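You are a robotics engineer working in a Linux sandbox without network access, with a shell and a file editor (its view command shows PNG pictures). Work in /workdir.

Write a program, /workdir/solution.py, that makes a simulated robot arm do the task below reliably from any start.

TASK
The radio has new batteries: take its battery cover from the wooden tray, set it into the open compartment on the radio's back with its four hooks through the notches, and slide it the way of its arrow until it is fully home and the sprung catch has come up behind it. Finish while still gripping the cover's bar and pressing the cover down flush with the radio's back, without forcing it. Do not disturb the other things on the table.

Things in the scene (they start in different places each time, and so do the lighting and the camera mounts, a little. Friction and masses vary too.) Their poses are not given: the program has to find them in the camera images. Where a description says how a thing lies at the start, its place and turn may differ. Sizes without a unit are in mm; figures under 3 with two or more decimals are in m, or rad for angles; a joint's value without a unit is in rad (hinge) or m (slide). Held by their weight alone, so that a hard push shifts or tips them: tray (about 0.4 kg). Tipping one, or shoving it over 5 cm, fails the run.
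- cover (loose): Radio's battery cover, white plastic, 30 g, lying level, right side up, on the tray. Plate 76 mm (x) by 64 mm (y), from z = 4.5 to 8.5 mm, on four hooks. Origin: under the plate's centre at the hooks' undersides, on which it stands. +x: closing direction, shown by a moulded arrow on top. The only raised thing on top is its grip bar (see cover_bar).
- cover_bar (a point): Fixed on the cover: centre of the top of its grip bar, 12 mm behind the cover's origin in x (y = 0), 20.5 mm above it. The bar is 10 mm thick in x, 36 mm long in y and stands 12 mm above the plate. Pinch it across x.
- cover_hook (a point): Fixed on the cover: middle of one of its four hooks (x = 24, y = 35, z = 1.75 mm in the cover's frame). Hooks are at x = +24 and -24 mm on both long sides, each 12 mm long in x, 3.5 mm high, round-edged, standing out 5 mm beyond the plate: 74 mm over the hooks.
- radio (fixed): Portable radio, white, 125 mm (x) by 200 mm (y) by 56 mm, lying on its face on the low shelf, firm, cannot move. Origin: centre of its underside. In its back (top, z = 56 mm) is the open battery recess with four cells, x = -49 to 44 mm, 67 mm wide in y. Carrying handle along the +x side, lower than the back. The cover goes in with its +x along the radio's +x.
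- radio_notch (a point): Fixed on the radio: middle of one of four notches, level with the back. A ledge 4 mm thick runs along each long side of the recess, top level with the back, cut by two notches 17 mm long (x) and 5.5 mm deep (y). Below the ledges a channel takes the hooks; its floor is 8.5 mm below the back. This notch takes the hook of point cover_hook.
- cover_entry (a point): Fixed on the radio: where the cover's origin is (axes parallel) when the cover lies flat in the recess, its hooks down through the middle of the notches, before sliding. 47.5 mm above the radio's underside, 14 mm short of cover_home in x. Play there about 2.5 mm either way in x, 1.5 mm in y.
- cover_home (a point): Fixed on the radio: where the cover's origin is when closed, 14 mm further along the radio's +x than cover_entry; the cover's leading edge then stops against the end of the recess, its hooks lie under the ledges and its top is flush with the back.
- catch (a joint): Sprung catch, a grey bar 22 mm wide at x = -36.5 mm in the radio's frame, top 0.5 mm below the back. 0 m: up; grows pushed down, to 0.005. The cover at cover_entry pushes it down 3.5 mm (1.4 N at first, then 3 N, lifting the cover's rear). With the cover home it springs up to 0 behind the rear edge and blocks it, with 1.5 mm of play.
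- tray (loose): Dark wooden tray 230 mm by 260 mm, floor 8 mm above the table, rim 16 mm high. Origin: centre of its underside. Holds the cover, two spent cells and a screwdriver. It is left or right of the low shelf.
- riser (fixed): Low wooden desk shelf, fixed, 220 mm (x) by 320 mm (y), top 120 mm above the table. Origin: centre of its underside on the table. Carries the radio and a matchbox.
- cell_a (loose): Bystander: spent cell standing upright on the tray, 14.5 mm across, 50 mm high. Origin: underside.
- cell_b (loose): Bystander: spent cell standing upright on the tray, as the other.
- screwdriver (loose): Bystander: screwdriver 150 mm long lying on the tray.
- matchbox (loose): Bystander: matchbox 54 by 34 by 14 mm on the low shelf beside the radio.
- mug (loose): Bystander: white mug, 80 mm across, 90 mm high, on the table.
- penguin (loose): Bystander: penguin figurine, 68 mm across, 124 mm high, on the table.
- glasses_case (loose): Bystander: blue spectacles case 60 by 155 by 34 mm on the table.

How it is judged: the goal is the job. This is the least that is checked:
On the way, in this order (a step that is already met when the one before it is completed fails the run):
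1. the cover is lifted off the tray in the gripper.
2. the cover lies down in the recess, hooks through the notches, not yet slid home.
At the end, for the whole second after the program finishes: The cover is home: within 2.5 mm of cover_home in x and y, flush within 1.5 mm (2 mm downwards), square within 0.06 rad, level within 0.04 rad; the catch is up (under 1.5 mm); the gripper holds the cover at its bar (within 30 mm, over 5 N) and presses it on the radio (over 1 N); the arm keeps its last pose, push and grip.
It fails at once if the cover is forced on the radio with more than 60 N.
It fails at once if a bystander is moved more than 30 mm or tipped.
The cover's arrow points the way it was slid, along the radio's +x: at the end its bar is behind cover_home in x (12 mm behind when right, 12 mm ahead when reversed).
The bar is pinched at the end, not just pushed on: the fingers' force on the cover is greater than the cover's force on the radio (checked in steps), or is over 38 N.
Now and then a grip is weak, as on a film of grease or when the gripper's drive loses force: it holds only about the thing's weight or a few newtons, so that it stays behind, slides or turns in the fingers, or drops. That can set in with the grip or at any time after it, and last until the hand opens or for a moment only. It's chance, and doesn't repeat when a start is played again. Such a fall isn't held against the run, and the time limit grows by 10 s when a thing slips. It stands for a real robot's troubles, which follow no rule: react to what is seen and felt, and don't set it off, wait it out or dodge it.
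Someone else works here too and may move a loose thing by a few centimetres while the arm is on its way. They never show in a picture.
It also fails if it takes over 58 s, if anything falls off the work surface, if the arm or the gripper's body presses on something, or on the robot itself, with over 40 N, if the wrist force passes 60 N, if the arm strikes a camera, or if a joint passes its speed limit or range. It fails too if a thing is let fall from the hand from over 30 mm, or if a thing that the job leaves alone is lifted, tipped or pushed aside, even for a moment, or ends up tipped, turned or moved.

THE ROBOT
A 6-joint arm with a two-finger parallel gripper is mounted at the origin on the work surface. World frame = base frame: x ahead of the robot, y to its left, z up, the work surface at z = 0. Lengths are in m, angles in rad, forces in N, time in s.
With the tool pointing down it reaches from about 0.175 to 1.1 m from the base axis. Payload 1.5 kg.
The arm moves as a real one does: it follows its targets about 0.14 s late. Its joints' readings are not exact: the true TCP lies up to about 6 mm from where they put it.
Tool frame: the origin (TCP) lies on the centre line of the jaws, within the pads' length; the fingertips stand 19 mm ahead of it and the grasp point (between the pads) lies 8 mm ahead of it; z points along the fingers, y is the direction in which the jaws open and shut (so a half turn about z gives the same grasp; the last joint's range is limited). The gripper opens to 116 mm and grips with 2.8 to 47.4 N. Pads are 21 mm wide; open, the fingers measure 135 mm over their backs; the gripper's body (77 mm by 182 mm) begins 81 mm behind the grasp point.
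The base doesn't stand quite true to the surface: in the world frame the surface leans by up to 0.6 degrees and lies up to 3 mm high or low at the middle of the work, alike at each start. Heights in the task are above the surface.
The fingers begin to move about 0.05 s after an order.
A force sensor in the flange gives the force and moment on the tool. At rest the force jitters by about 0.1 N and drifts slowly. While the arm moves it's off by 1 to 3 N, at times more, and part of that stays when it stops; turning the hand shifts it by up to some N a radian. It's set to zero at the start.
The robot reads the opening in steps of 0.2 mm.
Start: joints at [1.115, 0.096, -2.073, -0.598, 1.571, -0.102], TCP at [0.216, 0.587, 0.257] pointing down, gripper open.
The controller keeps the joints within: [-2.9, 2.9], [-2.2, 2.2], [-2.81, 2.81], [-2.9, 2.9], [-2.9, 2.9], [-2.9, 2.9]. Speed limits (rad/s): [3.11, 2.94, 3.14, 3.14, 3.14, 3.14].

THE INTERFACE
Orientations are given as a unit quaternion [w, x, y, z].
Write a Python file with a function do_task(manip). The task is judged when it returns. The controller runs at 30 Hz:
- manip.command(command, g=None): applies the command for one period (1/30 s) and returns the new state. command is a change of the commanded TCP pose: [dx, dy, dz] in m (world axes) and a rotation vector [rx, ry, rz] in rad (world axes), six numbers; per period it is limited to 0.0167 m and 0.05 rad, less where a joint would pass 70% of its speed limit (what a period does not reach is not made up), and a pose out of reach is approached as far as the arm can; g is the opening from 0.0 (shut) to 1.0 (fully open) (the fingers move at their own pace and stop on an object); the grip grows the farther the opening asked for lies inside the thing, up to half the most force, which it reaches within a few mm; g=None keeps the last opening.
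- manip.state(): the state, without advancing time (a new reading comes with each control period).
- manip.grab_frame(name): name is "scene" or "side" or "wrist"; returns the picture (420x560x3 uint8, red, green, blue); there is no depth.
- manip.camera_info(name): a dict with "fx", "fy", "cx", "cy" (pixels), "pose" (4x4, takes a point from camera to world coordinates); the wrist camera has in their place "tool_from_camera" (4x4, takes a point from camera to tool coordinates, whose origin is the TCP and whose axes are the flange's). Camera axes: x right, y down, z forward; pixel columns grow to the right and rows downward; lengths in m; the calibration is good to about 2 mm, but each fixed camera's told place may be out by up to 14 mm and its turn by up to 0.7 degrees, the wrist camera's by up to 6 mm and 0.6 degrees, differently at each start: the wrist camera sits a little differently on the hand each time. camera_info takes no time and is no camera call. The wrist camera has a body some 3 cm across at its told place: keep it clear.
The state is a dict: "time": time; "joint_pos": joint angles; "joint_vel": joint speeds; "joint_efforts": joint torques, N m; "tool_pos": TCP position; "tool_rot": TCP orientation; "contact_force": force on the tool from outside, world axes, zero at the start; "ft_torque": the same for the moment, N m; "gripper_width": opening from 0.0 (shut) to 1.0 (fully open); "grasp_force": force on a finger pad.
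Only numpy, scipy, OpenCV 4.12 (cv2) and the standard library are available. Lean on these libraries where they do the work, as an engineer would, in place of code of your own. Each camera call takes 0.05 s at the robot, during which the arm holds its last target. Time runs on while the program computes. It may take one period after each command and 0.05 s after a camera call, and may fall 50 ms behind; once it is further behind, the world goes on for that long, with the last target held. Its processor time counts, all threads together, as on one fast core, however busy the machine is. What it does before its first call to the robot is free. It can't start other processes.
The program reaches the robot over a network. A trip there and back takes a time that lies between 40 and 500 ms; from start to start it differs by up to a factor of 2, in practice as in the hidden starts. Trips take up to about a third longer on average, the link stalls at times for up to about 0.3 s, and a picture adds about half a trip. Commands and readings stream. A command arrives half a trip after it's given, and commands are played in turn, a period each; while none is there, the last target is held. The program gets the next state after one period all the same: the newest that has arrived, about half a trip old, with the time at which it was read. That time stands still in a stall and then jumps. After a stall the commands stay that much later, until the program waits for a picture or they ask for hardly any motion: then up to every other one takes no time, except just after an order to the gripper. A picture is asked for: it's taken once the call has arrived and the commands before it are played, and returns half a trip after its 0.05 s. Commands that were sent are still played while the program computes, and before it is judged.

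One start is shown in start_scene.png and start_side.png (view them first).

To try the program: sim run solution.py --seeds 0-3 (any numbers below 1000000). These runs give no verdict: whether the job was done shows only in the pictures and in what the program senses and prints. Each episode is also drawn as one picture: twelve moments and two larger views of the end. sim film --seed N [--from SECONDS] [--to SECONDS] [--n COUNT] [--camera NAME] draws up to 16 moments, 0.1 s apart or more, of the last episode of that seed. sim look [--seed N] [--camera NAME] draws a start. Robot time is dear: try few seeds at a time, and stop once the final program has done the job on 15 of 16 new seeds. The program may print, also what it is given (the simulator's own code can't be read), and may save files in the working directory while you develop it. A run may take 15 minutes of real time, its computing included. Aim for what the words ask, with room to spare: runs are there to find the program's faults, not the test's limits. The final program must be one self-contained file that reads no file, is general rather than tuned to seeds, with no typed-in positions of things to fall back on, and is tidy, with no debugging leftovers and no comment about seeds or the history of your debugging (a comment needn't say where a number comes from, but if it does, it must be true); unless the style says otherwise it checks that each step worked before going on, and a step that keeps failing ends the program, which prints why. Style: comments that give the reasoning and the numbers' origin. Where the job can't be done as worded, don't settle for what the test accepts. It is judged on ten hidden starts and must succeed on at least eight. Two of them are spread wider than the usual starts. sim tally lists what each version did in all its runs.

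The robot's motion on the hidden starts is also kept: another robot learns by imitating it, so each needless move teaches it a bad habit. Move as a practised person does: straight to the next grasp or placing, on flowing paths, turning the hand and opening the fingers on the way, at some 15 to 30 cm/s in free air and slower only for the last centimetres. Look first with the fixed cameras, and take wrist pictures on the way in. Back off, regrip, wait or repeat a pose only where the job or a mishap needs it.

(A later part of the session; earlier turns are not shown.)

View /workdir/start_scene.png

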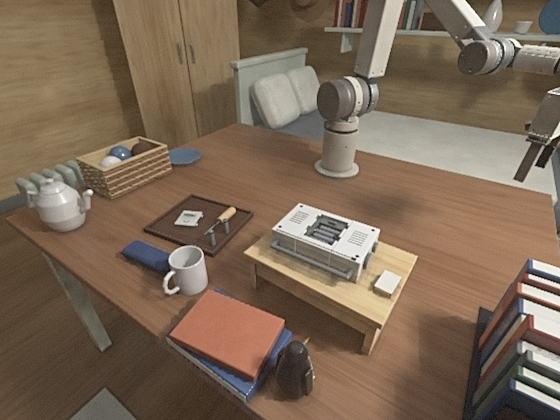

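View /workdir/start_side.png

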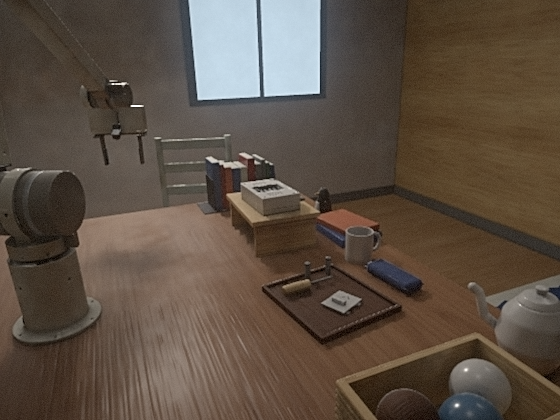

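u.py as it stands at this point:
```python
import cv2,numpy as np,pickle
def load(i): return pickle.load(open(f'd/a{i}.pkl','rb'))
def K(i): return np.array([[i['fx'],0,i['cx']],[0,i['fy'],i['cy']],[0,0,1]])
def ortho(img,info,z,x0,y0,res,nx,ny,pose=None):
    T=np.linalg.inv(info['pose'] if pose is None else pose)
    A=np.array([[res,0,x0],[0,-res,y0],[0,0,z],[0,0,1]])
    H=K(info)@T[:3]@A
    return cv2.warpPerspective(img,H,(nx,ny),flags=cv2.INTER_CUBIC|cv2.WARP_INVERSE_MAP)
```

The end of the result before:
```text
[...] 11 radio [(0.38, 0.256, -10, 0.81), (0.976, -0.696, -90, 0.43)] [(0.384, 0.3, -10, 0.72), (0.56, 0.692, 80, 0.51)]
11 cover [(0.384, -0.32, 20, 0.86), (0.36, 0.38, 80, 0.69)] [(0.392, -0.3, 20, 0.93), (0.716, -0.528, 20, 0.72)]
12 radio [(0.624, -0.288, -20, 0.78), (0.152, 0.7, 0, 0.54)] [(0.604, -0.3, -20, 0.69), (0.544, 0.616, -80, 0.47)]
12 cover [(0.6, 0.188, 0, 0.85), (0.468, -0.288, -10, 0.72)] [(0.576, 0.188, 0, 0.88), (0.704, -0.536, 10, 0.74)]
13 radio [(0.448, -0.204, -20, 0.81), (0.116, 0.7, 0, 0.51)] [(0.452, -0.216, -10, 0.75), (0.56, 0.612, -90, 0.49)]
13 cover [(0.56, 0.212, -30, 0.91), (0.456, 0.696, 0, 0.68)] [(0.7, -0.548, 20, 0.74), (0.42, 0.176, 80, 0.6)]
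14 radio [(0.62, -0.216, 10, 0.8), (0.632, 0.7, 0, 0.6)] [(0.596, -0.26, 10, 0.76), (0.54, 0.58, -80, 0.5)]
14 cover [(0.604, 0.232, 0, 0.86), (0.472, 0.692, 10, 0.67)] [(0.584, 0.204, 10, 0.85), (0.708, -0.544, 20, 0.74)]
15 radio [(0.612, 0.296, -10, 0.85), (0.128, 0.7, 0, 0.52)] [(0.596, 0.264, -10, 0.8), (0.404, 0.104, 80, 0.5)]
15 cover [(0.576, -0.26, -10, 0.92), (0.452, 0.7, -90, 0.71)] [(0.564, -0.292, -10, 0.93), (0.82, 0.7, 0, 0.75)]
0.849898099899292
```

```bash
cd /workdir; cat > probe1.py <<'E'
import numpy as np, pickle, sys
sys.path.insert(0,'/workdir')
from scipy.spatial.transform import Rotation as Rot
import cv2
E
sed -e '1,2d' -e '/^def load/d' u.py >> probe1.py; sed -n '3,/^if __name/p' coarse.py | sed '$d' >> probe1.py; grep -n "def K" probe1.py || echo "def K(i): return np.array([[i['fx'],0,i['cx']],[0,i['fy'],i['cy']],[0,0,1]])" >> probe1.py
cat >> probe1.py <<'E'
def down(yaw):
    c,s=np.cos(yaw),np.sin(yaw)
    return Rot.from_matrix(np.array([[-s,c,0],[c,s,0],[0,0,-1]]).T)
def do_task(m):
    log=[];pics=[]
    st=m.state(); P=[st['tool_pos'].copy(),Rot.from_quat(np.roll(st['tool_rot'],-1))]
    def cmd(p,R,g=None):
        s=m.command(np.r_[p-P[0],(R*P[1].inv()).as_rotvec()],g); P[0]=p;P[1]=R; log.append((p,R.as_quat(),s))
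    def move(p,yaw,T,g=None):
        p0,R0=P; p=np.array(p,float); rv=(down(yaw)*R0.inv()).as_rotvec(); n=int(T*30)
        for k in range(1,n+1):
            u=k/n;u=u*u*(3-2*u); cmd(p0+(p-p0)*u,Rot.from_rotvec(rv*u)*R0,g)
    def pic(tag,w=10):
        for _ in range(w): cmd(*P)
        a=m.state(); im=m.grab_frame('wrist'); pics.append((tag,im,a,m.state(),len(log)))
    fr={c:(m.grab_frame(c),m.camera_info(c)) for c in('scene','side')}
    r=np.mean([peaks(score(*fr[c],.176,RAD),1)[0] for c in fr],0)
    c=np.array(peaks(score(*fr['scene'],.0165,COV),1)[0])
    pic('start',0)
    ry,cy=np.radians(r[2]),np.radians(c[2])
    rp=r[:2]-0.02*np.array([np.cos(ry),np.sin(ry)])
    cp=c[:2]-0.012*np.array([np.cos(cy),np.sin(cy)])
    move([*rp,.30],ry,2.5,0.35); pic('r30')
    move([*rp,.25],ry,.6); pic('r25a',0);pic('r25')
    move([*rp,.215],ry,.6); pic('r215')
    move([*rp,.28],ry,.6)
    move([*cp,.26],cy,2.2); pic('c26')
    move([*cp,.15],cy,.9); pic('c15a',0); pic('c15')
    move([*cp,.08],cy,.7); pic('c08')
    n=int(abs(fr['scene'][1]['pose'][0,3])*1e9)%1000000
    pickle.dump((pics,log,m.camera_info('wrist')),open(f'/workdir/d/p_{n}.pkl','wb')); print('ID',n)
E
sim run probe1.py --seeds 0-1; sim run probe1.py --seeds 9
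```

```text
5:def K(i): return np.array([[i['fx'],0,i['cx']],[0,i['fy'],i['cy']],[0,0,1]])
seed 0: ran (14.5 s, 0.72 s of it while the program computed)
  peaks (forces smoothed over 0.04 s; joint_speed as a share of its limit): {'wrist_N': 1.14, 'joint_speed': 0.23}
  printed:
    ID 42091
seed 1: ran (14.46 s, 0.7 s of it while the program computed)
  peaks (forces smoothed over 0.04 s; joint_speed as a share of its limit): {'wrist_N': 1.19, 'joint_speed': 0.49}
  printed:
    ID 613174
seed 0 drawn, picture: /workdir/pics/film_18_0.png
seed 1 drawn, picture: /workdir/pics/film_18_1.png
2 run
seed 9: ran (15.76 s, 0.7 s of it while the program computed)
  peaks (forces smoothed over 0.04 s; joint_speed as a share of its limit): {'wrist_N': 1.13, 'joint_speed': 0.5}
  printed:
    ID 358433
seed 9 drawn, picture: /workdir/pics/film_19_9.png
1 run
```

```bash
cd /workdir; mv d/p_42091.pkl d/p0.pkl; mv d/p_613174.pkl d/p1.pkl; mv d/p_358433.pkl d/p9.pkl; python3 -c "
from u import *
np.set_printoptions(precision=4,suppress=True)
rows=[]
for s in (0,1,9):
    pics,log,info=pickle.load(open(f'd/p{s}.pkl','rb'))
    D={p[0]:p[1] for p in pics}
    for p in pics: print(s,p[0],p[2]['time'],p[3]['time'],p[2]['tool_pos'],p[3]['tool_pos'],log[p[4]-1][0] if p[4] else '',p[3]['contact_force'],p[3]['gripper_width'])
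    rows.append(np.vstack([D[k] for k in ('r30','r215','c26','c08')]))
cv2.imwrite('m.png',np.hstack(rows)[:,:,::-1])
"
```

View /workdir/m.png

```text
0 start 1.1 1.3 [0.2158 0.5861 0.2567] [0.2158 0.5861 0.2567]  [ 0.127  -0.0869 -0.0077] 0.9992932253059819
0 r30 4.1333 4.35 [0.4242 0.2735 0.2981] [0.4257 0.2742 0.3004] [0.4261 0.2737 0.3   ] [-1.7432  0.0143 -0.2983] 0.34931046371315294
0 r25a 4.95 5.175 [0.4272 0.2744 0.272 ] [0.426  0.2737 0.2517] [0.4261 0.2737 0.25  ] [-2.0541 -0.5111 -0.3155] 0.34931046371315294
0 r25 5.5083 5.725 [0.4268 0.2741 0.2514] [0.4267 0.2741 0.2512] [0.4261 0.2737 0.25  ] [-1.4642 -0.0828  0.4252] 0.34931046371315294
0 r215 6.6583 6.8667 [0.4262 0.2738 0.2155] [0.4264 0.2739 0.2156] [0.4261 0.2737 0.215 ] [-1.8174  0.3488  0.0376] 0.34931046371315294
0 c26 10.0 10.2167 [ 0.4283 -0.1664  0.2604] [ 0.4287 -0.1669  0.2606] [ 0.4287 -0.1679  0.26  ] [-0.3871  0.249   0.0519] 0.34931046371315294
0 c15a 11.125 11.3417 [ 0.432  -0.1694  0.1741] [ 0.4306 -0.1687  0.1534] [ 0.4287 -0.1679  0.15  ] [-0.2706  0.3291 -0.5523] 0.34931046371315294
0 c15 11.675 11.8917 [ 0.4294 -0.168   0.1514] [ 0.429  -0.1678  0.151 ] [ 0.4287 -0.1679  0.15  ] [ 0.5514 -0.1619  0.0129] 0.34931046371315294
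0 c08 12.925 13.15 [ 0.4284 -0.1674  0.0807] [ 0.4288 -0.1676  0.081 ] [ 0.4287 -0.1679  0.08  ] [ 0.2218 -0.0705  0.2366] 0.34931046371315294
1 start 1.075 1.2917 [0.2158 0.5861 0.2567] [0.2158 0.5861 0.2567]  [-0.0196  0.2325  0.2026] 0.9992932253059819
1 r30 4.125 4.3417 [ 0.5328 -0.2679  0.2983] [ 0.5339 -0.2685  0.2987] [ 0.5503 -0.3135  0.3   ] [ 1.1313  1.9115 -0.3599] 0.34931046371315294
1 r25a 4.9417 5.1583 [ 0.5355 -0.2705  0.268 ] [ 0.5338 -0.2694  0.2489] [ 0.5503 -0.3135  0.25  ] [ 1.3972  1.5255 -0.0846] 0.34931046371315294
1 r25 5.4917 5.7083 [ 0.5346 -0.2699  0.2488] [ 0.5345 -0.2699  0.2488] [ 0.5503 -0.3135  0.25  ] [1.3084 1.9543 0.3057] 0.34931046371315294
1 r215 6.6417 6.8583 [ 0.5341 -0.2696  0.2134] [ 0.5343 -0.2697  0.2135] [ 0.5503 -0.3135  0.215 ] [1.584  2.0865 0.2146] 0.34931046371315294
1 c26 9.9917 10.2 [0.5677 0.1372 0.2584] [0.5681 0.1373 0.2587] [0.5842 0.0939 0.26  ] [1.3619 1.2471 0.0804] 0.34931046371315294
1 c15a 11.0917 11.3083 [0.571  0.1383 0.1723] [0.5693 0.1381 0.1507] [0.5842 0.0939 0.15  ] [ 1.2482  2.0683 -0.265 ] 0.34931046371315294
1 c15 11.65 11.8583 [0.5687 0.138  0.1492] [0.5683 0.138  0.1489] [0.5842 0.0939 0.15  ] [1.4982 1.6616 0.1759] 0.34931046371315294
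1 c08 12.8917 13.1083 [0.5677 0.1379 0.0784] [0.568  0.1379 0.0786] [0.5842 0.0939 0.08  ] [1.2535 1.8313 0.2187] 0.34931046371315294
9 start 1.2667 1.5917 [0.2158 0.5861 0.2567] [0.2158 0.5861 0.2567]  [ 0.2157 -0.1864 -0.0878] 0.9992932253059819
9 r30 4.425 4.7583 [ 0.4327 -0.2684  0.2987] [ 0.4348 -0.2703  0.2997] [ 0.4401 -0.2923  0.3   ] [-0.0329  0.1865 -0.0719] 0.34931046371315294
9 r25a 5.3583 5.6917 [ 0.4376 -0.2735  0.2817] [ 0.4348 -0.2712  0.2498] [ 0.4401 -0.2923  0.25  ] [ 0.0341  0.1571 -0.4998] 0.34931046371315294
9 r25 6.025 6.3583 [ 0.4353 -0.2717  0.2501] [ 0.4349 -0.2713  0.2494] [ 0.4401 -0.2923  0.25  ] [-0.1477  0.4755 -0.2151] 0.34931046371315294
9 r215 7.2917 7.625 [ 0.4345 -0.271   0.2143] [ 0.435  -0.2713  0.2146] [ 0.4401 -0.2923  0.215 ] [ 0.0869  0.7291 -0.1199] 0.34931046371315294
9 c26 10.7583 11.0917 [0.4735 0.2038 0.2593] [0.4748 0.2044 0.2597] [0.48  0.184 0.26 ] [-0.1271  0.5063 -0.0632] 0.34931046371315294
9 c15a 11.9917 12.325 [0.4784 0.2061 0.1862] [0.4762 0.2055 0.1512] [0.48  0.184 0.15 ] [ 0.1324  0.6127 -0.4572] 0.34931046371315294
9 c15 12.6583 12.9917 [0.4754 0.2053 0.1503] [0.475  0.2052 0.1499] [0.48  0.184 0.15 ] [0.1087 0.2257 0.027 ] 0.34931046371315294
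9 c08 14.025 14.3667 [0.4738 0.2047 0.0793] [0.4747 0.205  0.0798] [0.48  0.184 0.08 ] [-0.1226  0.4962 -0.2199] 0.34931046371315294
```

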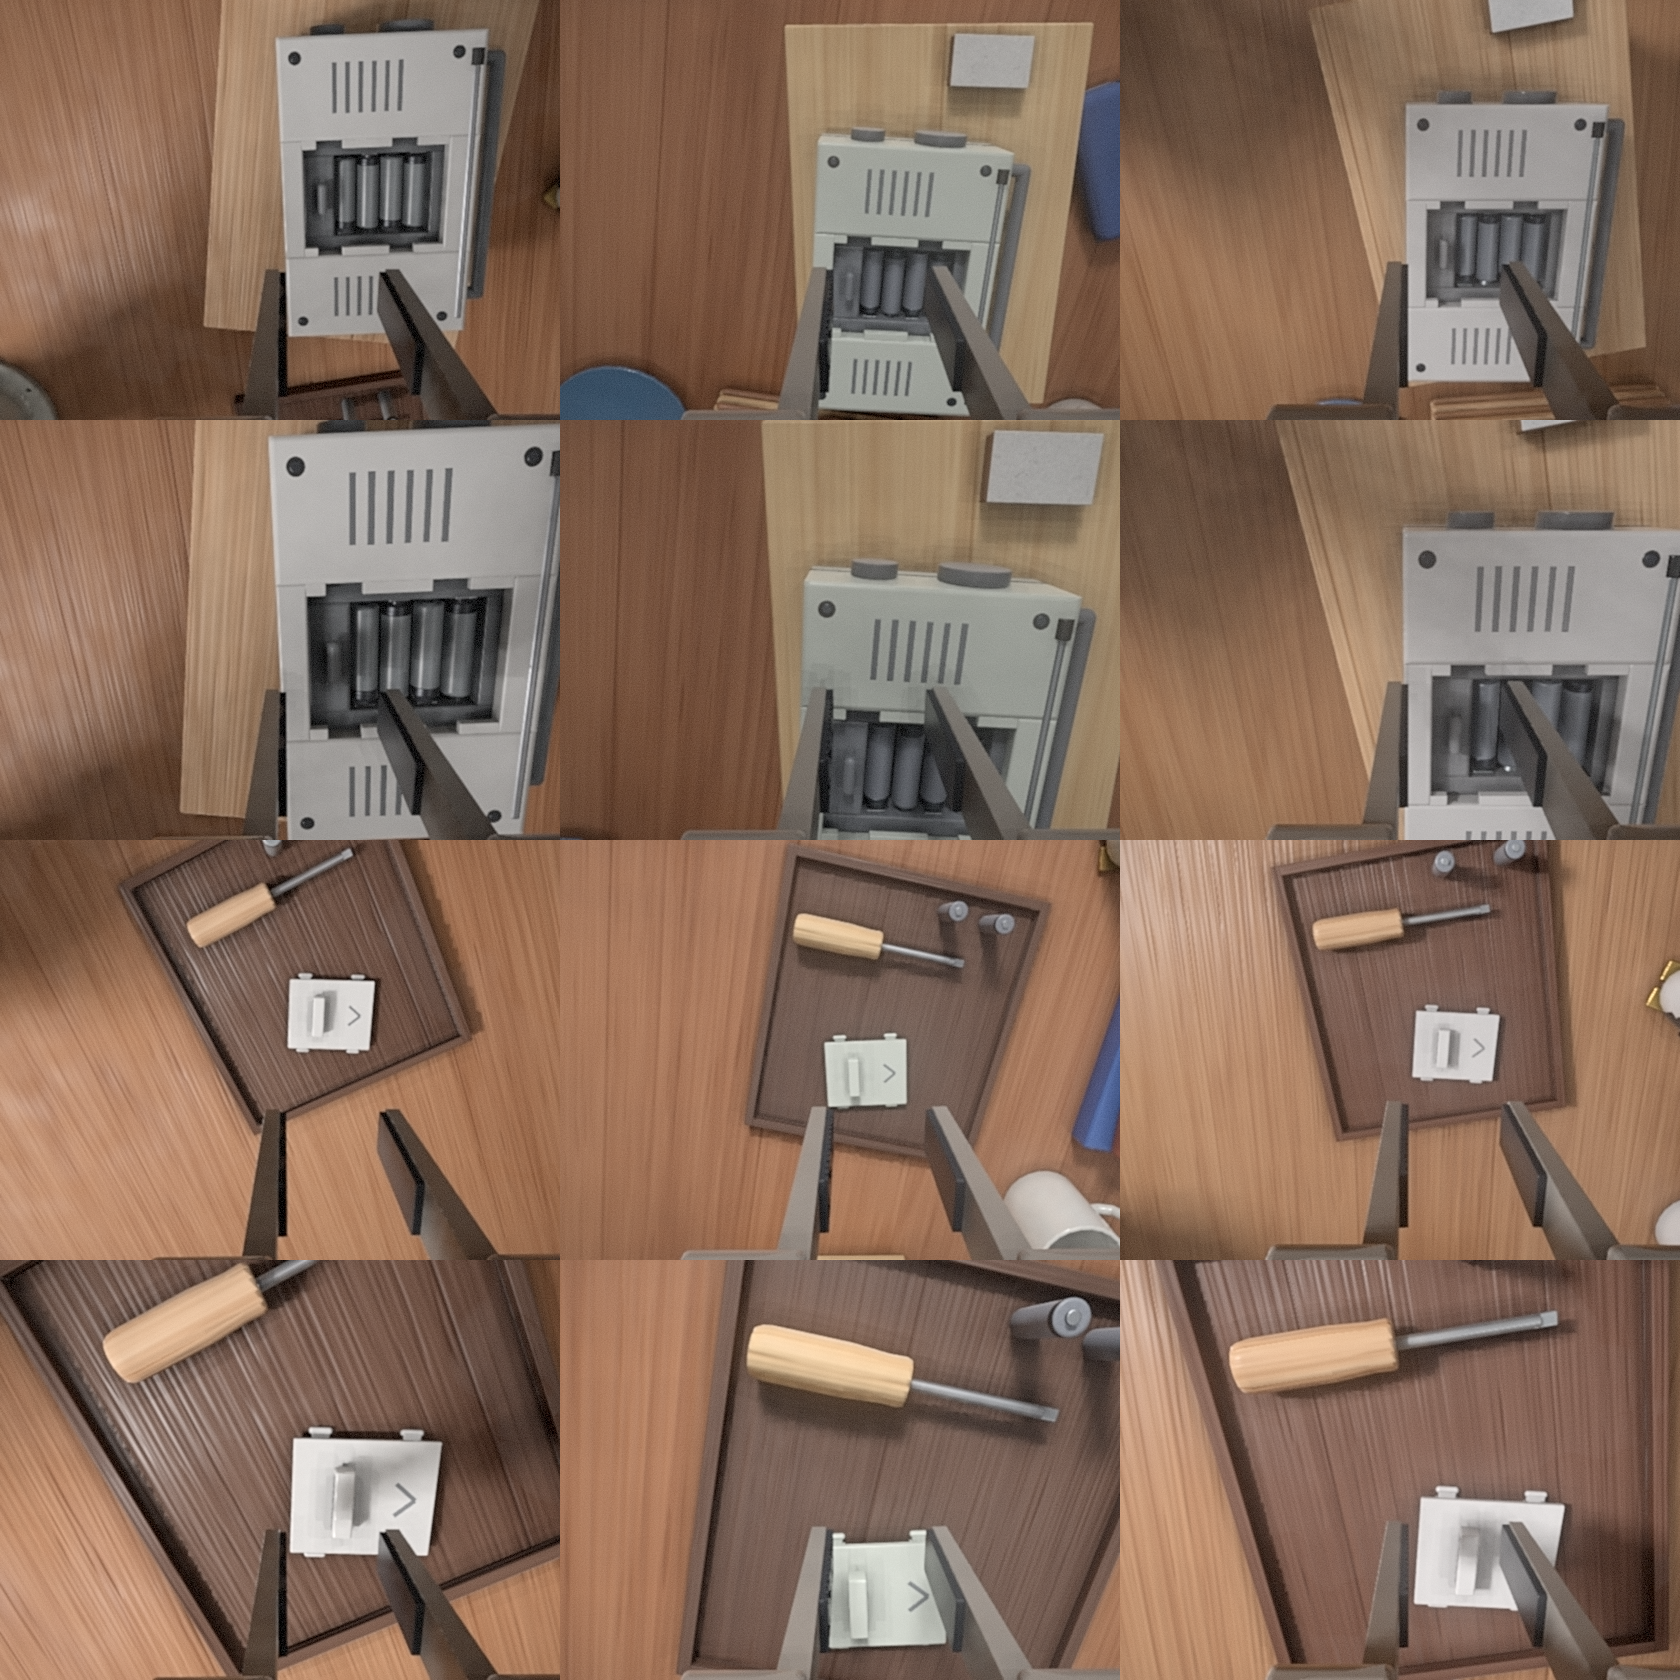

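```bash
cd /workdir; python3 -c "
from u import *
P={s:{p[0]:p[1] for p in pickle.load(open(f'd/p{s}.pkl','rb'))[0]} for s in (0,1,9)}
z=lambda a,k:cv2.resize(a,None,fx=k,fy=k,interpolation=cv2.INTER_CUBIC)
cv2.imwrite('m.png',z(P[0]['r25'][0:400,240:560],4)[:,:,::-1])
cv2.imwrite('m2.png',np.vstack([np.hstack([z(P[0]['c08'][150:330,260:460],4),z(P[9]['c08'][200:380,260:460],4)]),np.hstack([z(P[s]['start'][240:420,a:a+200],4) for s,a in ((0,60),(9,360))])])[:,:,::-1])
"
```

View /workdir/m.png

View /workdir/m2.png

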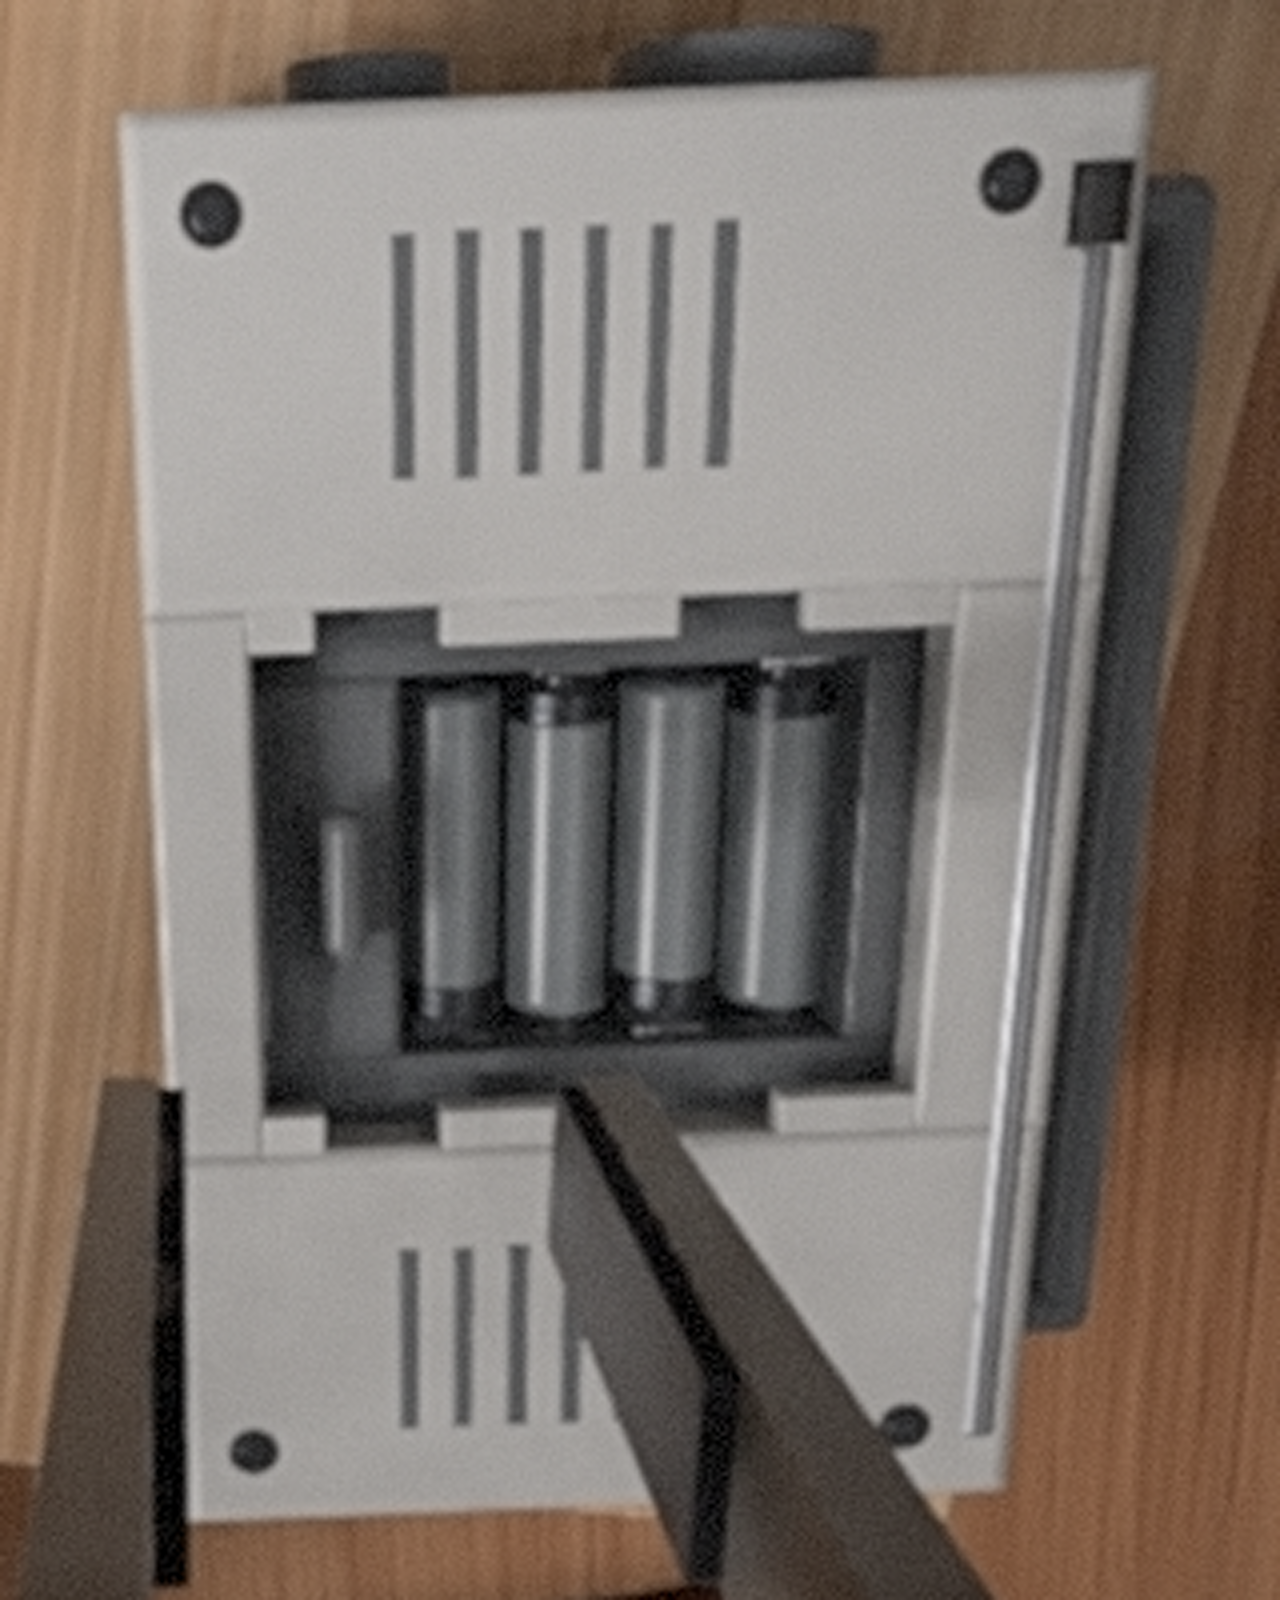

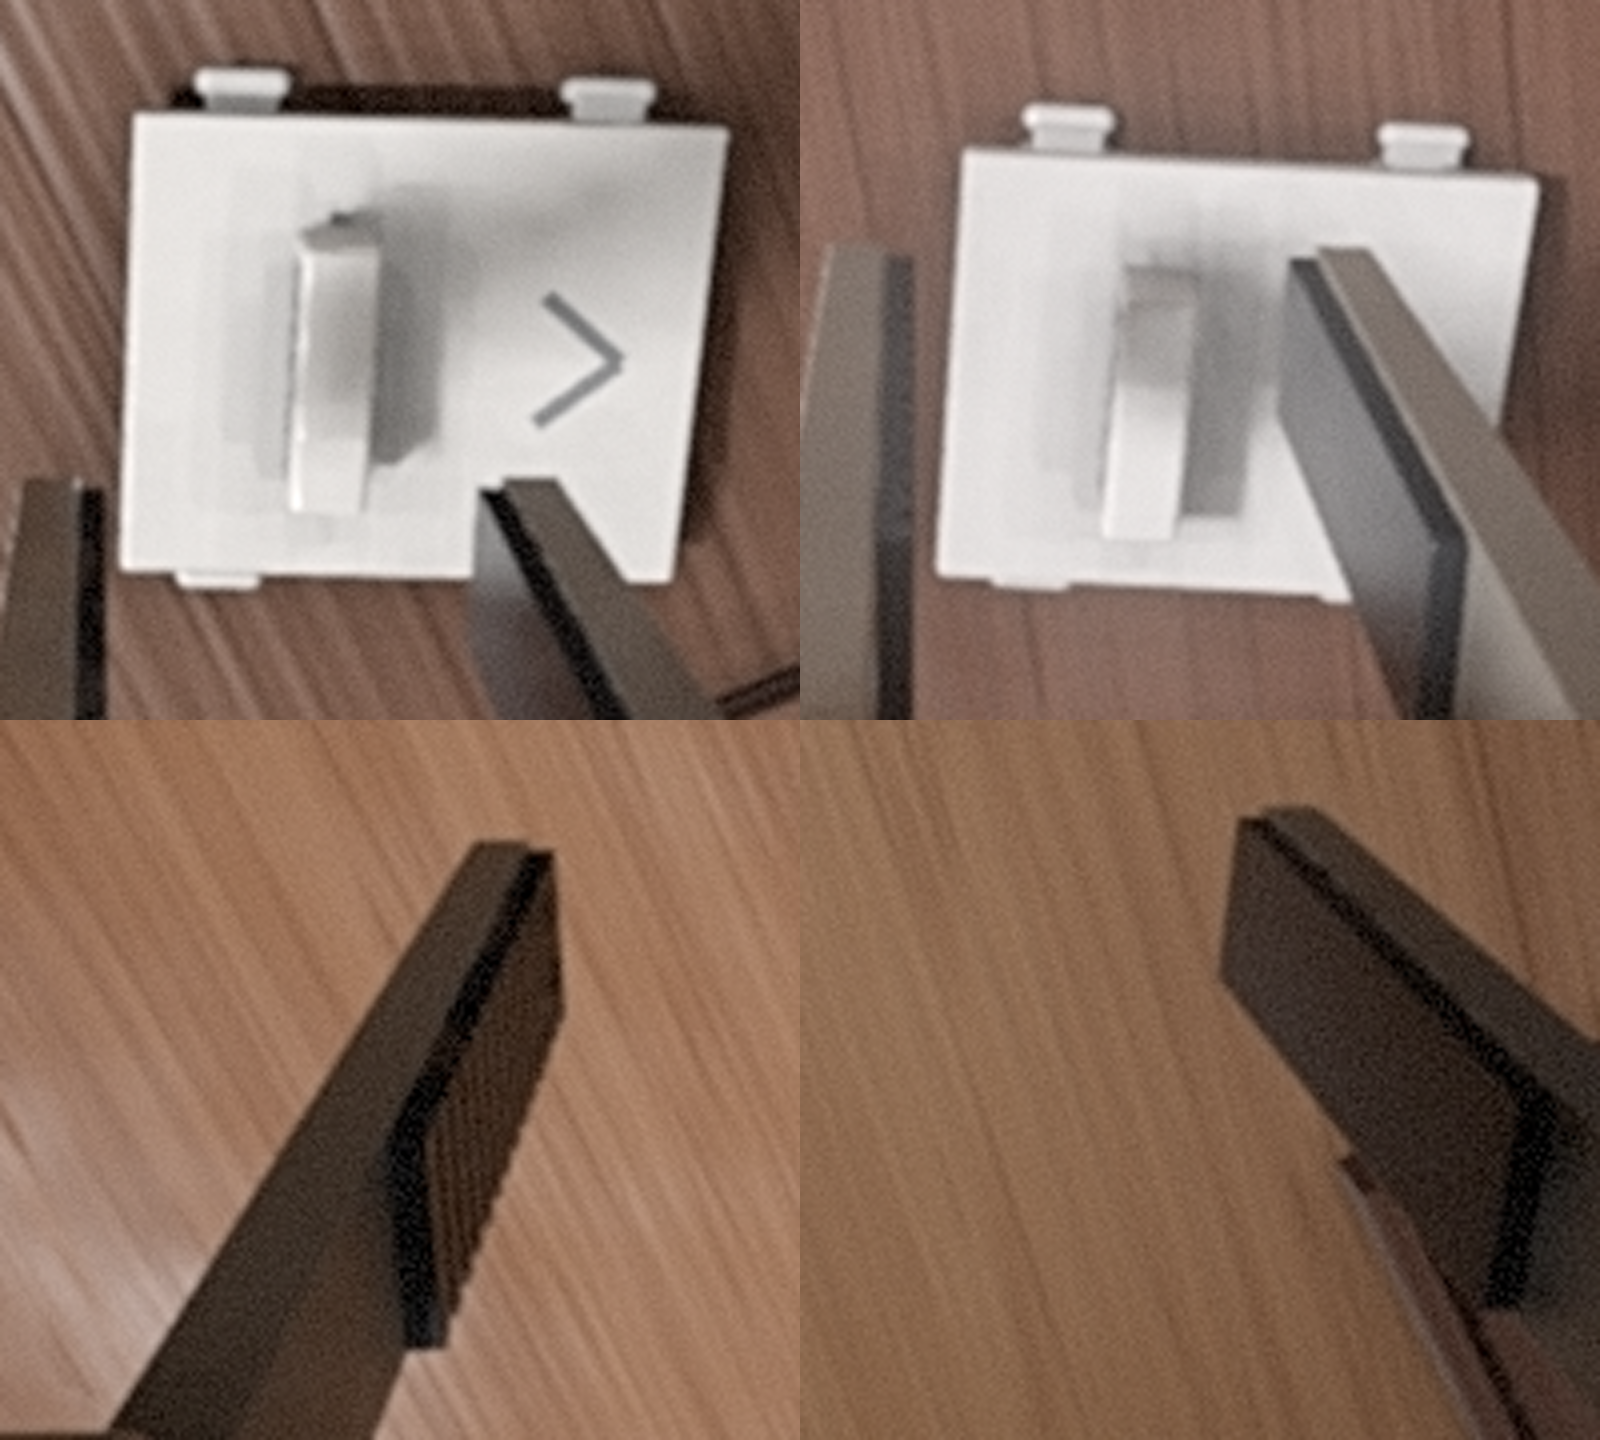

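```bash
cd /workdir; cat > fit.py <<'E'
from u import *
from scipy.spatial.transform import Rotation as Rot
np.set_printoptions(precision=3,suppress=True,linewidth=170)
def pose(p,R): T=np.eye(4);T[:3,:3]=R;T[:3,3]=p;return T
def tool(s): return pose(s['tool_pos'],Rot.from_quat(np.roll(s['tool_rot'],-1)).as_matrix())
def proj(Km,T,P):
    q=(P@T[:3,:3].T+T[:3,3])@Km.T; return q[:,:2]/q[:,2:]
def seg(a,b,z,step=2.):
    a,b=np.array(a,float),np.array(b,float); L=np.linalg.norm(b-a); n=max(1,int((L-1.5)/step)); t=(b-a)/L
    s=(np.arange(n)+.5)/n*(L-1.5)+.75
    return np.c_[a+s[:,None]*t,np.full(n,z),np.tile([t[1],-t[0],0],(n,1))]*[1e-3,1e-3,1e-3,1,1,1]
def poly(pts,z,step=2.): return np.vstack([seg(a,b,z,step) for a,b in zip(pts[:-1],pts[1:])])
def search(g,Km,T,M,R):
    p=proj(Km,T,M[:,:3]); t=proj(Km,T,M[:,:3]+1e-4*np.cross([0,0,1],M[:,3:]))-p
    n=np.c_[t[:,1],-t[:,0]]; n/=np.linalg.norm(n,axis=1)[:,None]
    n*=np.sign(((proj(Km,T,M[:,:3]+1e-4*M[:,3:])-p)*n).sum(1))[:,None]
    s=np.arange(-R-1,R+1.01,.5); q=(p[:,None]+s[None,:,None]*n[:,None]).astype('f4')
    v=cv2.remap(g,q[...,0],q[...,1],cv2.INTER_CUBIC,borderValue=np.nan)
    d=np.nan_to_num(v[:,:-2]-v[:,2:]); k=d[:,1:-1].argmax(1)+1; i=np.arange(len(k))
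    a,b,c=d[i,k-1],d[i,k],d[i,k+1]
    off=s[k+1]+.5*np.clip((a-c)/(2*np.minimum(a-2*b+c,-1e-6)),-1,1)
    return p,n,off,(b>6)&(b>=a)&(b>=c)
from scipy.optimize import least_squares
def fit(g,Km,T,M,Rs=(8,4,2),tilt=1e-3):
    for R in Rs:
        p,n,off,ok=search(g,Km,T,M,R); e=p+off[:,None]*n
        f=lambda x:T@pose(x[:3],Rot.from_rotvec(x[3:]).as_matrix())
        r=least_squares(lambda x:np.r_[((proj(Km,f(x),M[ok,:3])-e[ok])*n[ok]).sum(1),x[3:5]*tilt],np.zeros(6),loss='cauchy',f_scale=R/6,x_scale=[1e-3]*3+[1e-2]*3)
        T=f(r.x)
    return T,r.fun[:-2],ok
def rect(img,Km,T,z,hx,hy,k):
    A=np.array([[1e-3/k,0,-hx*1e-3],[0,-1e-3/k,hy*1e-3],[0,0,z*1e-3],[0,0,1]])
    return cv2.warpPerspective(img,Km@T[:3]@A,(2*hx*k+1,2*hy*k+1),flags=cv2.INTER_CUBIC|cv2.WARP_INVERSE_MAP)
def gray(im): return cv2.GaussianBlur(im.astype('f4').mean(2),(0,0),.6)
side=[(-49,33.5),(-40.5,33.5),(-40.5,39),(-23.5,39),(-23.5,33.5),(7.5,33.5),(7.5,39),(24.5,39),(24.5,33.5),(44,33.5)]
REC=poly([(x,-y) for x,y in side[::-1]]+side,56)
PL={s:pickle.load(open(f'd/p{s}.pkl','rb')) for s in (0,1,9)}
info=PL[0][2];Km=K(info);TC=info['tool_from_camera']
PIC={s:{p[0]:p for p in PL[s][0]} for s in PL}
if __name__=='__main__':
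    im=PIC[0]['r25'][1]
    uv=np.array([(122,115),(1150,72),(1003,1490),(185,1523)])/4+[240,0]
    _,rv,tv=cv2.solvePnP(np.array([(-62.5,100,56),(62.5,100,56),(62.5,-100,56),(-62.5,-100,56)])*1e-3,uv,Km,None)
    T=pose(tv.ravel(),cv2.Rodrigues(rv)[0]); print(tool(PIC[0]['r25'][3])@TC@T)
    T,r,ok=fit(gray(im),Km,T,REC,(4,2,2),300); print(tool(PIC[0]['r25'][3])@TC@T,np.median(abs(r)),ok.mean())
    o=rect(im,Km,T,56,75,110,7)
    for x in range(-70,71,10): cv2.line(o,((x+75)*7,0),((x+75)*7,2000),(255,0,0) if x else (0,255,0),1)
    for y in range(-100,101,10): cv2.line(o,(0,(110-y)*7),(2000,(110-y)*7),(255,0,0) if y else (0,255,0),1)
    cv2.imwrite('m.png',o[:,:,::-1]); np.save('d/T0.npy',T)
E
python3 fit.py
```

View /workdir/m.png

```text
[[ 0.999  0.049  0.011  0.467]
 [-0.049  0.999  0.004  0.283]
 [-0.011 -0.005  1.     0.127]
 [ 0.     0.     0.     1.   ]]
[[ 0.999  0.047  0.011  0.467]
 [-0.047  0.999  0.005  0.282]
 [-0.011 -0.005  1.     0.124]
 [ 0.     0.     0.     1.   ]] 0.2197684655022797 0.9375
```

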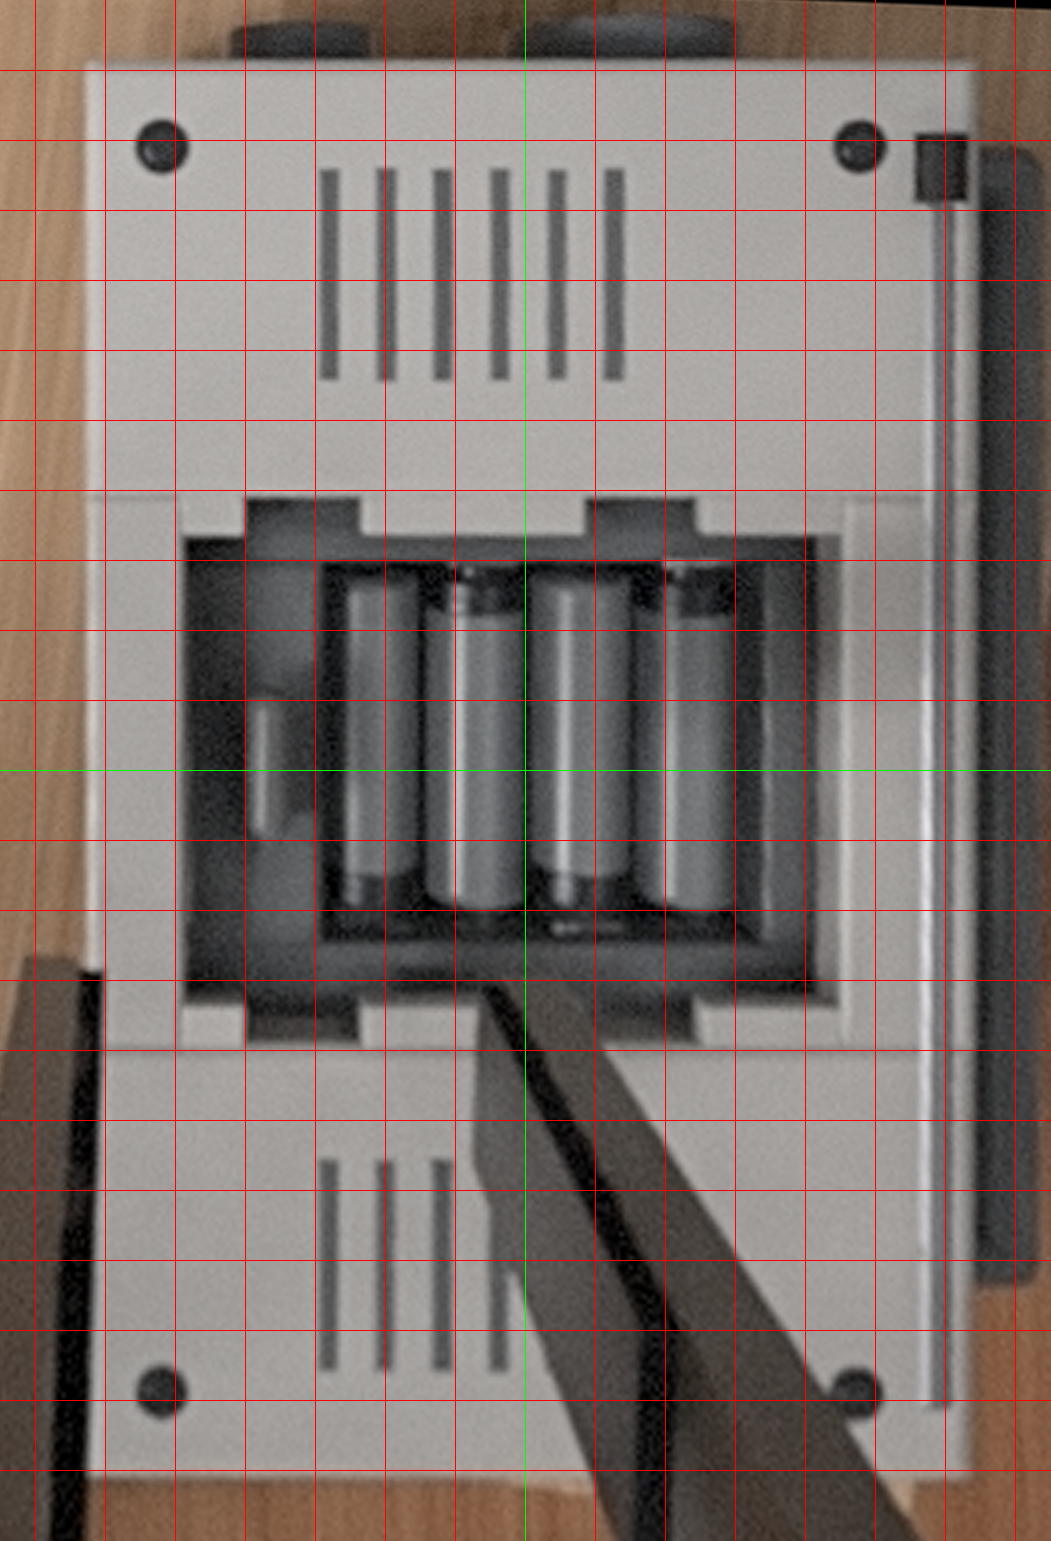

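```bash
cd /workdir; cat > ba.py <<'E'
from fit import *
def box(x0,x1,y0,y1,z,dark,step=2.):
    p=[(x0,y0),(x1,y0),(x1,y1),(x0,y1),(x0,y0)]
    return poly(p[::-1] if dark else p,z,step)
def circ(x,y,r,z,n=12):
    a=np.arange(n)*2*np.pi/n; return np.c_[(x+r*np.cos(a))*1e-3,(y+r*np.sin(a))*1e-3,np.full(n,z*1e-3),-np.cos(a),-np.sin(a),np.zeros(n)]
REC=poly(side+[(x,-y) for x,y in side[::-1]]+[side[0]],56)
parts={}
for sy in (1,-1):
    for x in range(-28,13,8): parts[f'slot{x},{sy}']=box(x-1.4,x+1.4,sy*70-15,sy*70+15,56,1)
    for x in (-51.5,47): parts[f'screw{x},{sy}']=circ(x,sy*88,3.7,56)
    pts=[(x,y*sy) for x,y in side][::sy]
    for a,b in zip(pts[:-1],pts[1:]): parts[f'rec{a}{b}']=seg(a,b,56)
parts['rear']=seg((-49,-33),(-49,33),56)
parts['o-x']=seg((-62.5,100),(-62.5,-100),56);parts['o+y']=seg((62,100),(-62,100),56);parts['o-y']=seg((-62,-100),(62,-100),56)
M=np.vstack(list(parts.values())); lab=np.concatenate([[k]*len(v) for k,v in parts.items()])
core=np.array([l[0]=='s' for l in lab])
def locate(im,Tc,z):
    # crude start from screws/recess by template search
    g=im.min(2).astype('f4'); best=(-1,)
    T0=np.load('d/T0.npy'); tp=rect(PIC[0]['r25'][1].min(2).astype('f4'),Km,T0,56,60,98,1)[:110]
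    R=Tc[:3,:3]; yaw0=np.arctan2(R[1,0],R[0,0]); c=Tc[:3,3]+R[:,2]*(Tc[2,3]-.176)/-R[2,2]
    for dy in np.radians(np.arange(-10,10.1,1)):
        W=pose([c[0],c[1],z],Rot.from_euler('z',yaw0+dy).as_matrix())
        o=rect(g,Km,np.linalg.inv(Tc)@W,56,160,200,1); s=cv2.matchTemplate(o,tp,cv2.TM_CCOEFF_NORMED); _,v,_,(u,w)=cv2.minMaxLoc(s)
        if v>best[0]: best=(v,W@pose([(u+60-160)*1e-3,(200-w-98)*1e-3,0],np.eye(3)))
    return best[1]
if __name__=='__main__':
  obs=[];acc={}
  for s in PIC:
    W=None
    for tag in ('r30','r25a','r25','r215'):
        p=PIC[s][tag]; Tc=tool(p[3])@TC
        if W is None: W=locate(p[1],Tc,.12)
        T,r,ok=fit(gray(p[1]),Km,np.linalg.inv(Tc)@W,M,(6,4),100)
        T,r,ok=fit(gray(p[1]),Km,T,M[core],(2,2),1); W=Tc@T
        print(s,tag,W[:3,3]*1e3,np.degrees(Rot.from_matrix(W[:3,:3]).as_rotvec()),np.median(abs(r)).round(3),ok.mean().round(2),p[3]['tool_pos']*1e3)
        pp,n,off,ok=search(gray(p[1]),Km,T,M,2)
        sc=((proj(Km,T,M[:,:3]+1e-3*M[:,3:])-pp)*n).sum(1)
        for k in parts:
            m=(lab==k)&ok
            if m.sum()<.7*len(parts[k]): continue
            A=np.c_[M[m,3:5],np.ones(m.sum())] if k[0]=='s' else np.ones((m.sum(),1))
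            y=off[m]/sc[m]
            acc.setdefault(k,[]).append(np.linalg.lstsq(A,y,rcond=None)[0] if k[0]=='s' else [np.median(y)])
  for k,v in acc.items(): print(k,len(v),np.median(v,0),np.std(v,0))
E
python3 ba.py
```

```text
0 r30 [466.682 283.542 128.051] [ 0.073  0.777 -2.699] 0.273 0.88 [425.722 274.213 300.364]
0 r25a [465.787 283.093 120.559] [-0.019  0.867 -2.722] 0.222 0.84 [425.979 273.738 251.677]
0 r25 [466.231 283.272 126.925] [ 0.024  0.739 -2.736] 0.206 0.86 [426.671 274.073 251.184]
0 r215 [466.818 283.536 127.161] [ 0.037  0.616 -2.745] 0.18 0.86 [426.359 273.926 215.631]
1 r30 [ 561.466 -319.654  125.89 ] [-0.632  0.42   6.549] 0.164 0.99 [ 533.851 -268.507  298.693]
1 r25a [ 560.166 -318.642  119.821] [-0.493  0.836  6.542] 0.135 0.71 [ 533.824 -269.426  248.866]
1 r25 [ 560.889 -318.995  125.82 ] [-0.589  0.527  6.544] 0.14 0.64 [ 534.544 -269.896  248.813]
1 r215 [ 560.2   -319.053  126.766] [-0.938  1.132  6.418] 0.134 0.5 [ 534.257 -269.71   213.542]
9 r30 [ 474.802 -302.153  126.5  ] [-0.003  0.302 -4.92 ] 0.152 0.97 [ 434.782 -270.306  299.732]
9 r25a [ 473.799 -301.573  118.863] [-0.043  0.23  -4.961] 0.15 0.96 [ 434.773 -271.177  249.768]
9 r25 [ 473.624 -301.34   125.563] [ 0.089  0.26  -4.924] 0.114 0.96 [ 434.857 -271.253  249.397]
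9 r215 [ 474.025 -301.759  126.452] [ 0.124  0.454 -4.896] 0.148 0.57 [ 435.023 -271.294  214.635]
slot-28,1 12 [-0.025  0.021  0.105] [0.018 0.037 0.053]
slot-20,1 12 [-0.023  0.029 -0.022] [0.019 0.032 0.053]
slot-12,1 12 [-0.01  -0.021  0.008] [0.017 0.031 0.052]
slot-4,1 12 [ 0.008 -0.006  0.054] [0.016 0.046 0.052]
slot4,1 12 [ 0.035 -0.007  0.116] [0.015 0.055 0.054]
slot12,1 12 [ 0.066 -0.013 -0.039] [0.016 0.06  0.057]
screw-51.5,1 12 [-0.071  0.049 -0.119] [0.05  0.045 0.06 ]
screw47,1 12 [-0.292  0.023 -0.031] [0.063 0.044 0.052]
rec(-49, 33.5)(-40.5, 33.5) 12 [0.167] [0.299]
rec(-40.5, 33.5)(-40.5, 39) 12 [0.636] [0.104]
rec(-40.5, 39)(-23.5, 39) 12 [0.121] [0.203]
rec(-23.5, 39)(-23.5, 33.5) 12 [0.128] [0.175]
rec(-23.5, 33.5)(7.5, 33.5) 12 [0.061] [0.155]
rec(7.5, 33.5)(7.5, 39) 10 [0.57] [0.131]
rec(7.5, 39)(24.5, 39) 10 [0.223] [0.138]
rec(24.5, 39)(24.5, 33.5) 10 [0.251] [0.417]
rec(24.5, 33.5)(44, 33.5) 12 [0.091] [0.127]
slot-28,-1 8 [-0.01   0.065  0.118] [0.021 0.048 0.041]
slot-20,-1 8 [-0.001  0.006  0.157] [0.029 0.053 0.046]
slot-12,-1 8 [ 0.001 -0.005  0.026] [0.024 0.061 0.05 ]
slot-4,-1 6 [-0.003 -0.109  0.068] [0.04  0.045 0.058]
screw-51.5,-1 7 [-0.103  0.062  0.154] [0.045 0.136 0.107]
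screw47,-1 5 [-0.361 -0.28   0.091] [0.072 0.068 0.072]
rec(44, -33.5)(24.5, -33.5) 4 [0.148] [0.134]
rec(24.5, -33.5)(24.5, -39) 8 [-0.584] [0.746]
rec(24.5, -39)(7.5, -39) 7 [0.723] [0.371]
rec(7.5, -39)(7.5, -33.5) 1 [0.543] [0.]
rec(7.5, -33.5)(-23.5, -33.5) 5 [0.461] [0.093]
rec(-23.5, -33.5)(-23.5, -39) 8 [0.151] [0.22]
rec(-23.5, -39)(-40.5, -39) 10 [0.664] [0.369]
rec(-40.5, -39)(-40.5, -33.5) 10 [0.618] [0.154]
rec(-40.5, -33.5)(-49, -33.5) 7 [0.545] [0.181]
rear 8 [0.323] [0.036]
o-x 5 [-0.237] [0.151]
o+y 6 [0.256] [0.066]
o-y 4 [-0.046] [0.073]
slot4,-1 4 [ 0.012 -0.078  0.082] [0.008 0.064 0.037]
slot12,-1 4 [ 0.022 -0.042  0.123] [0.008 0.041 0.033]
```

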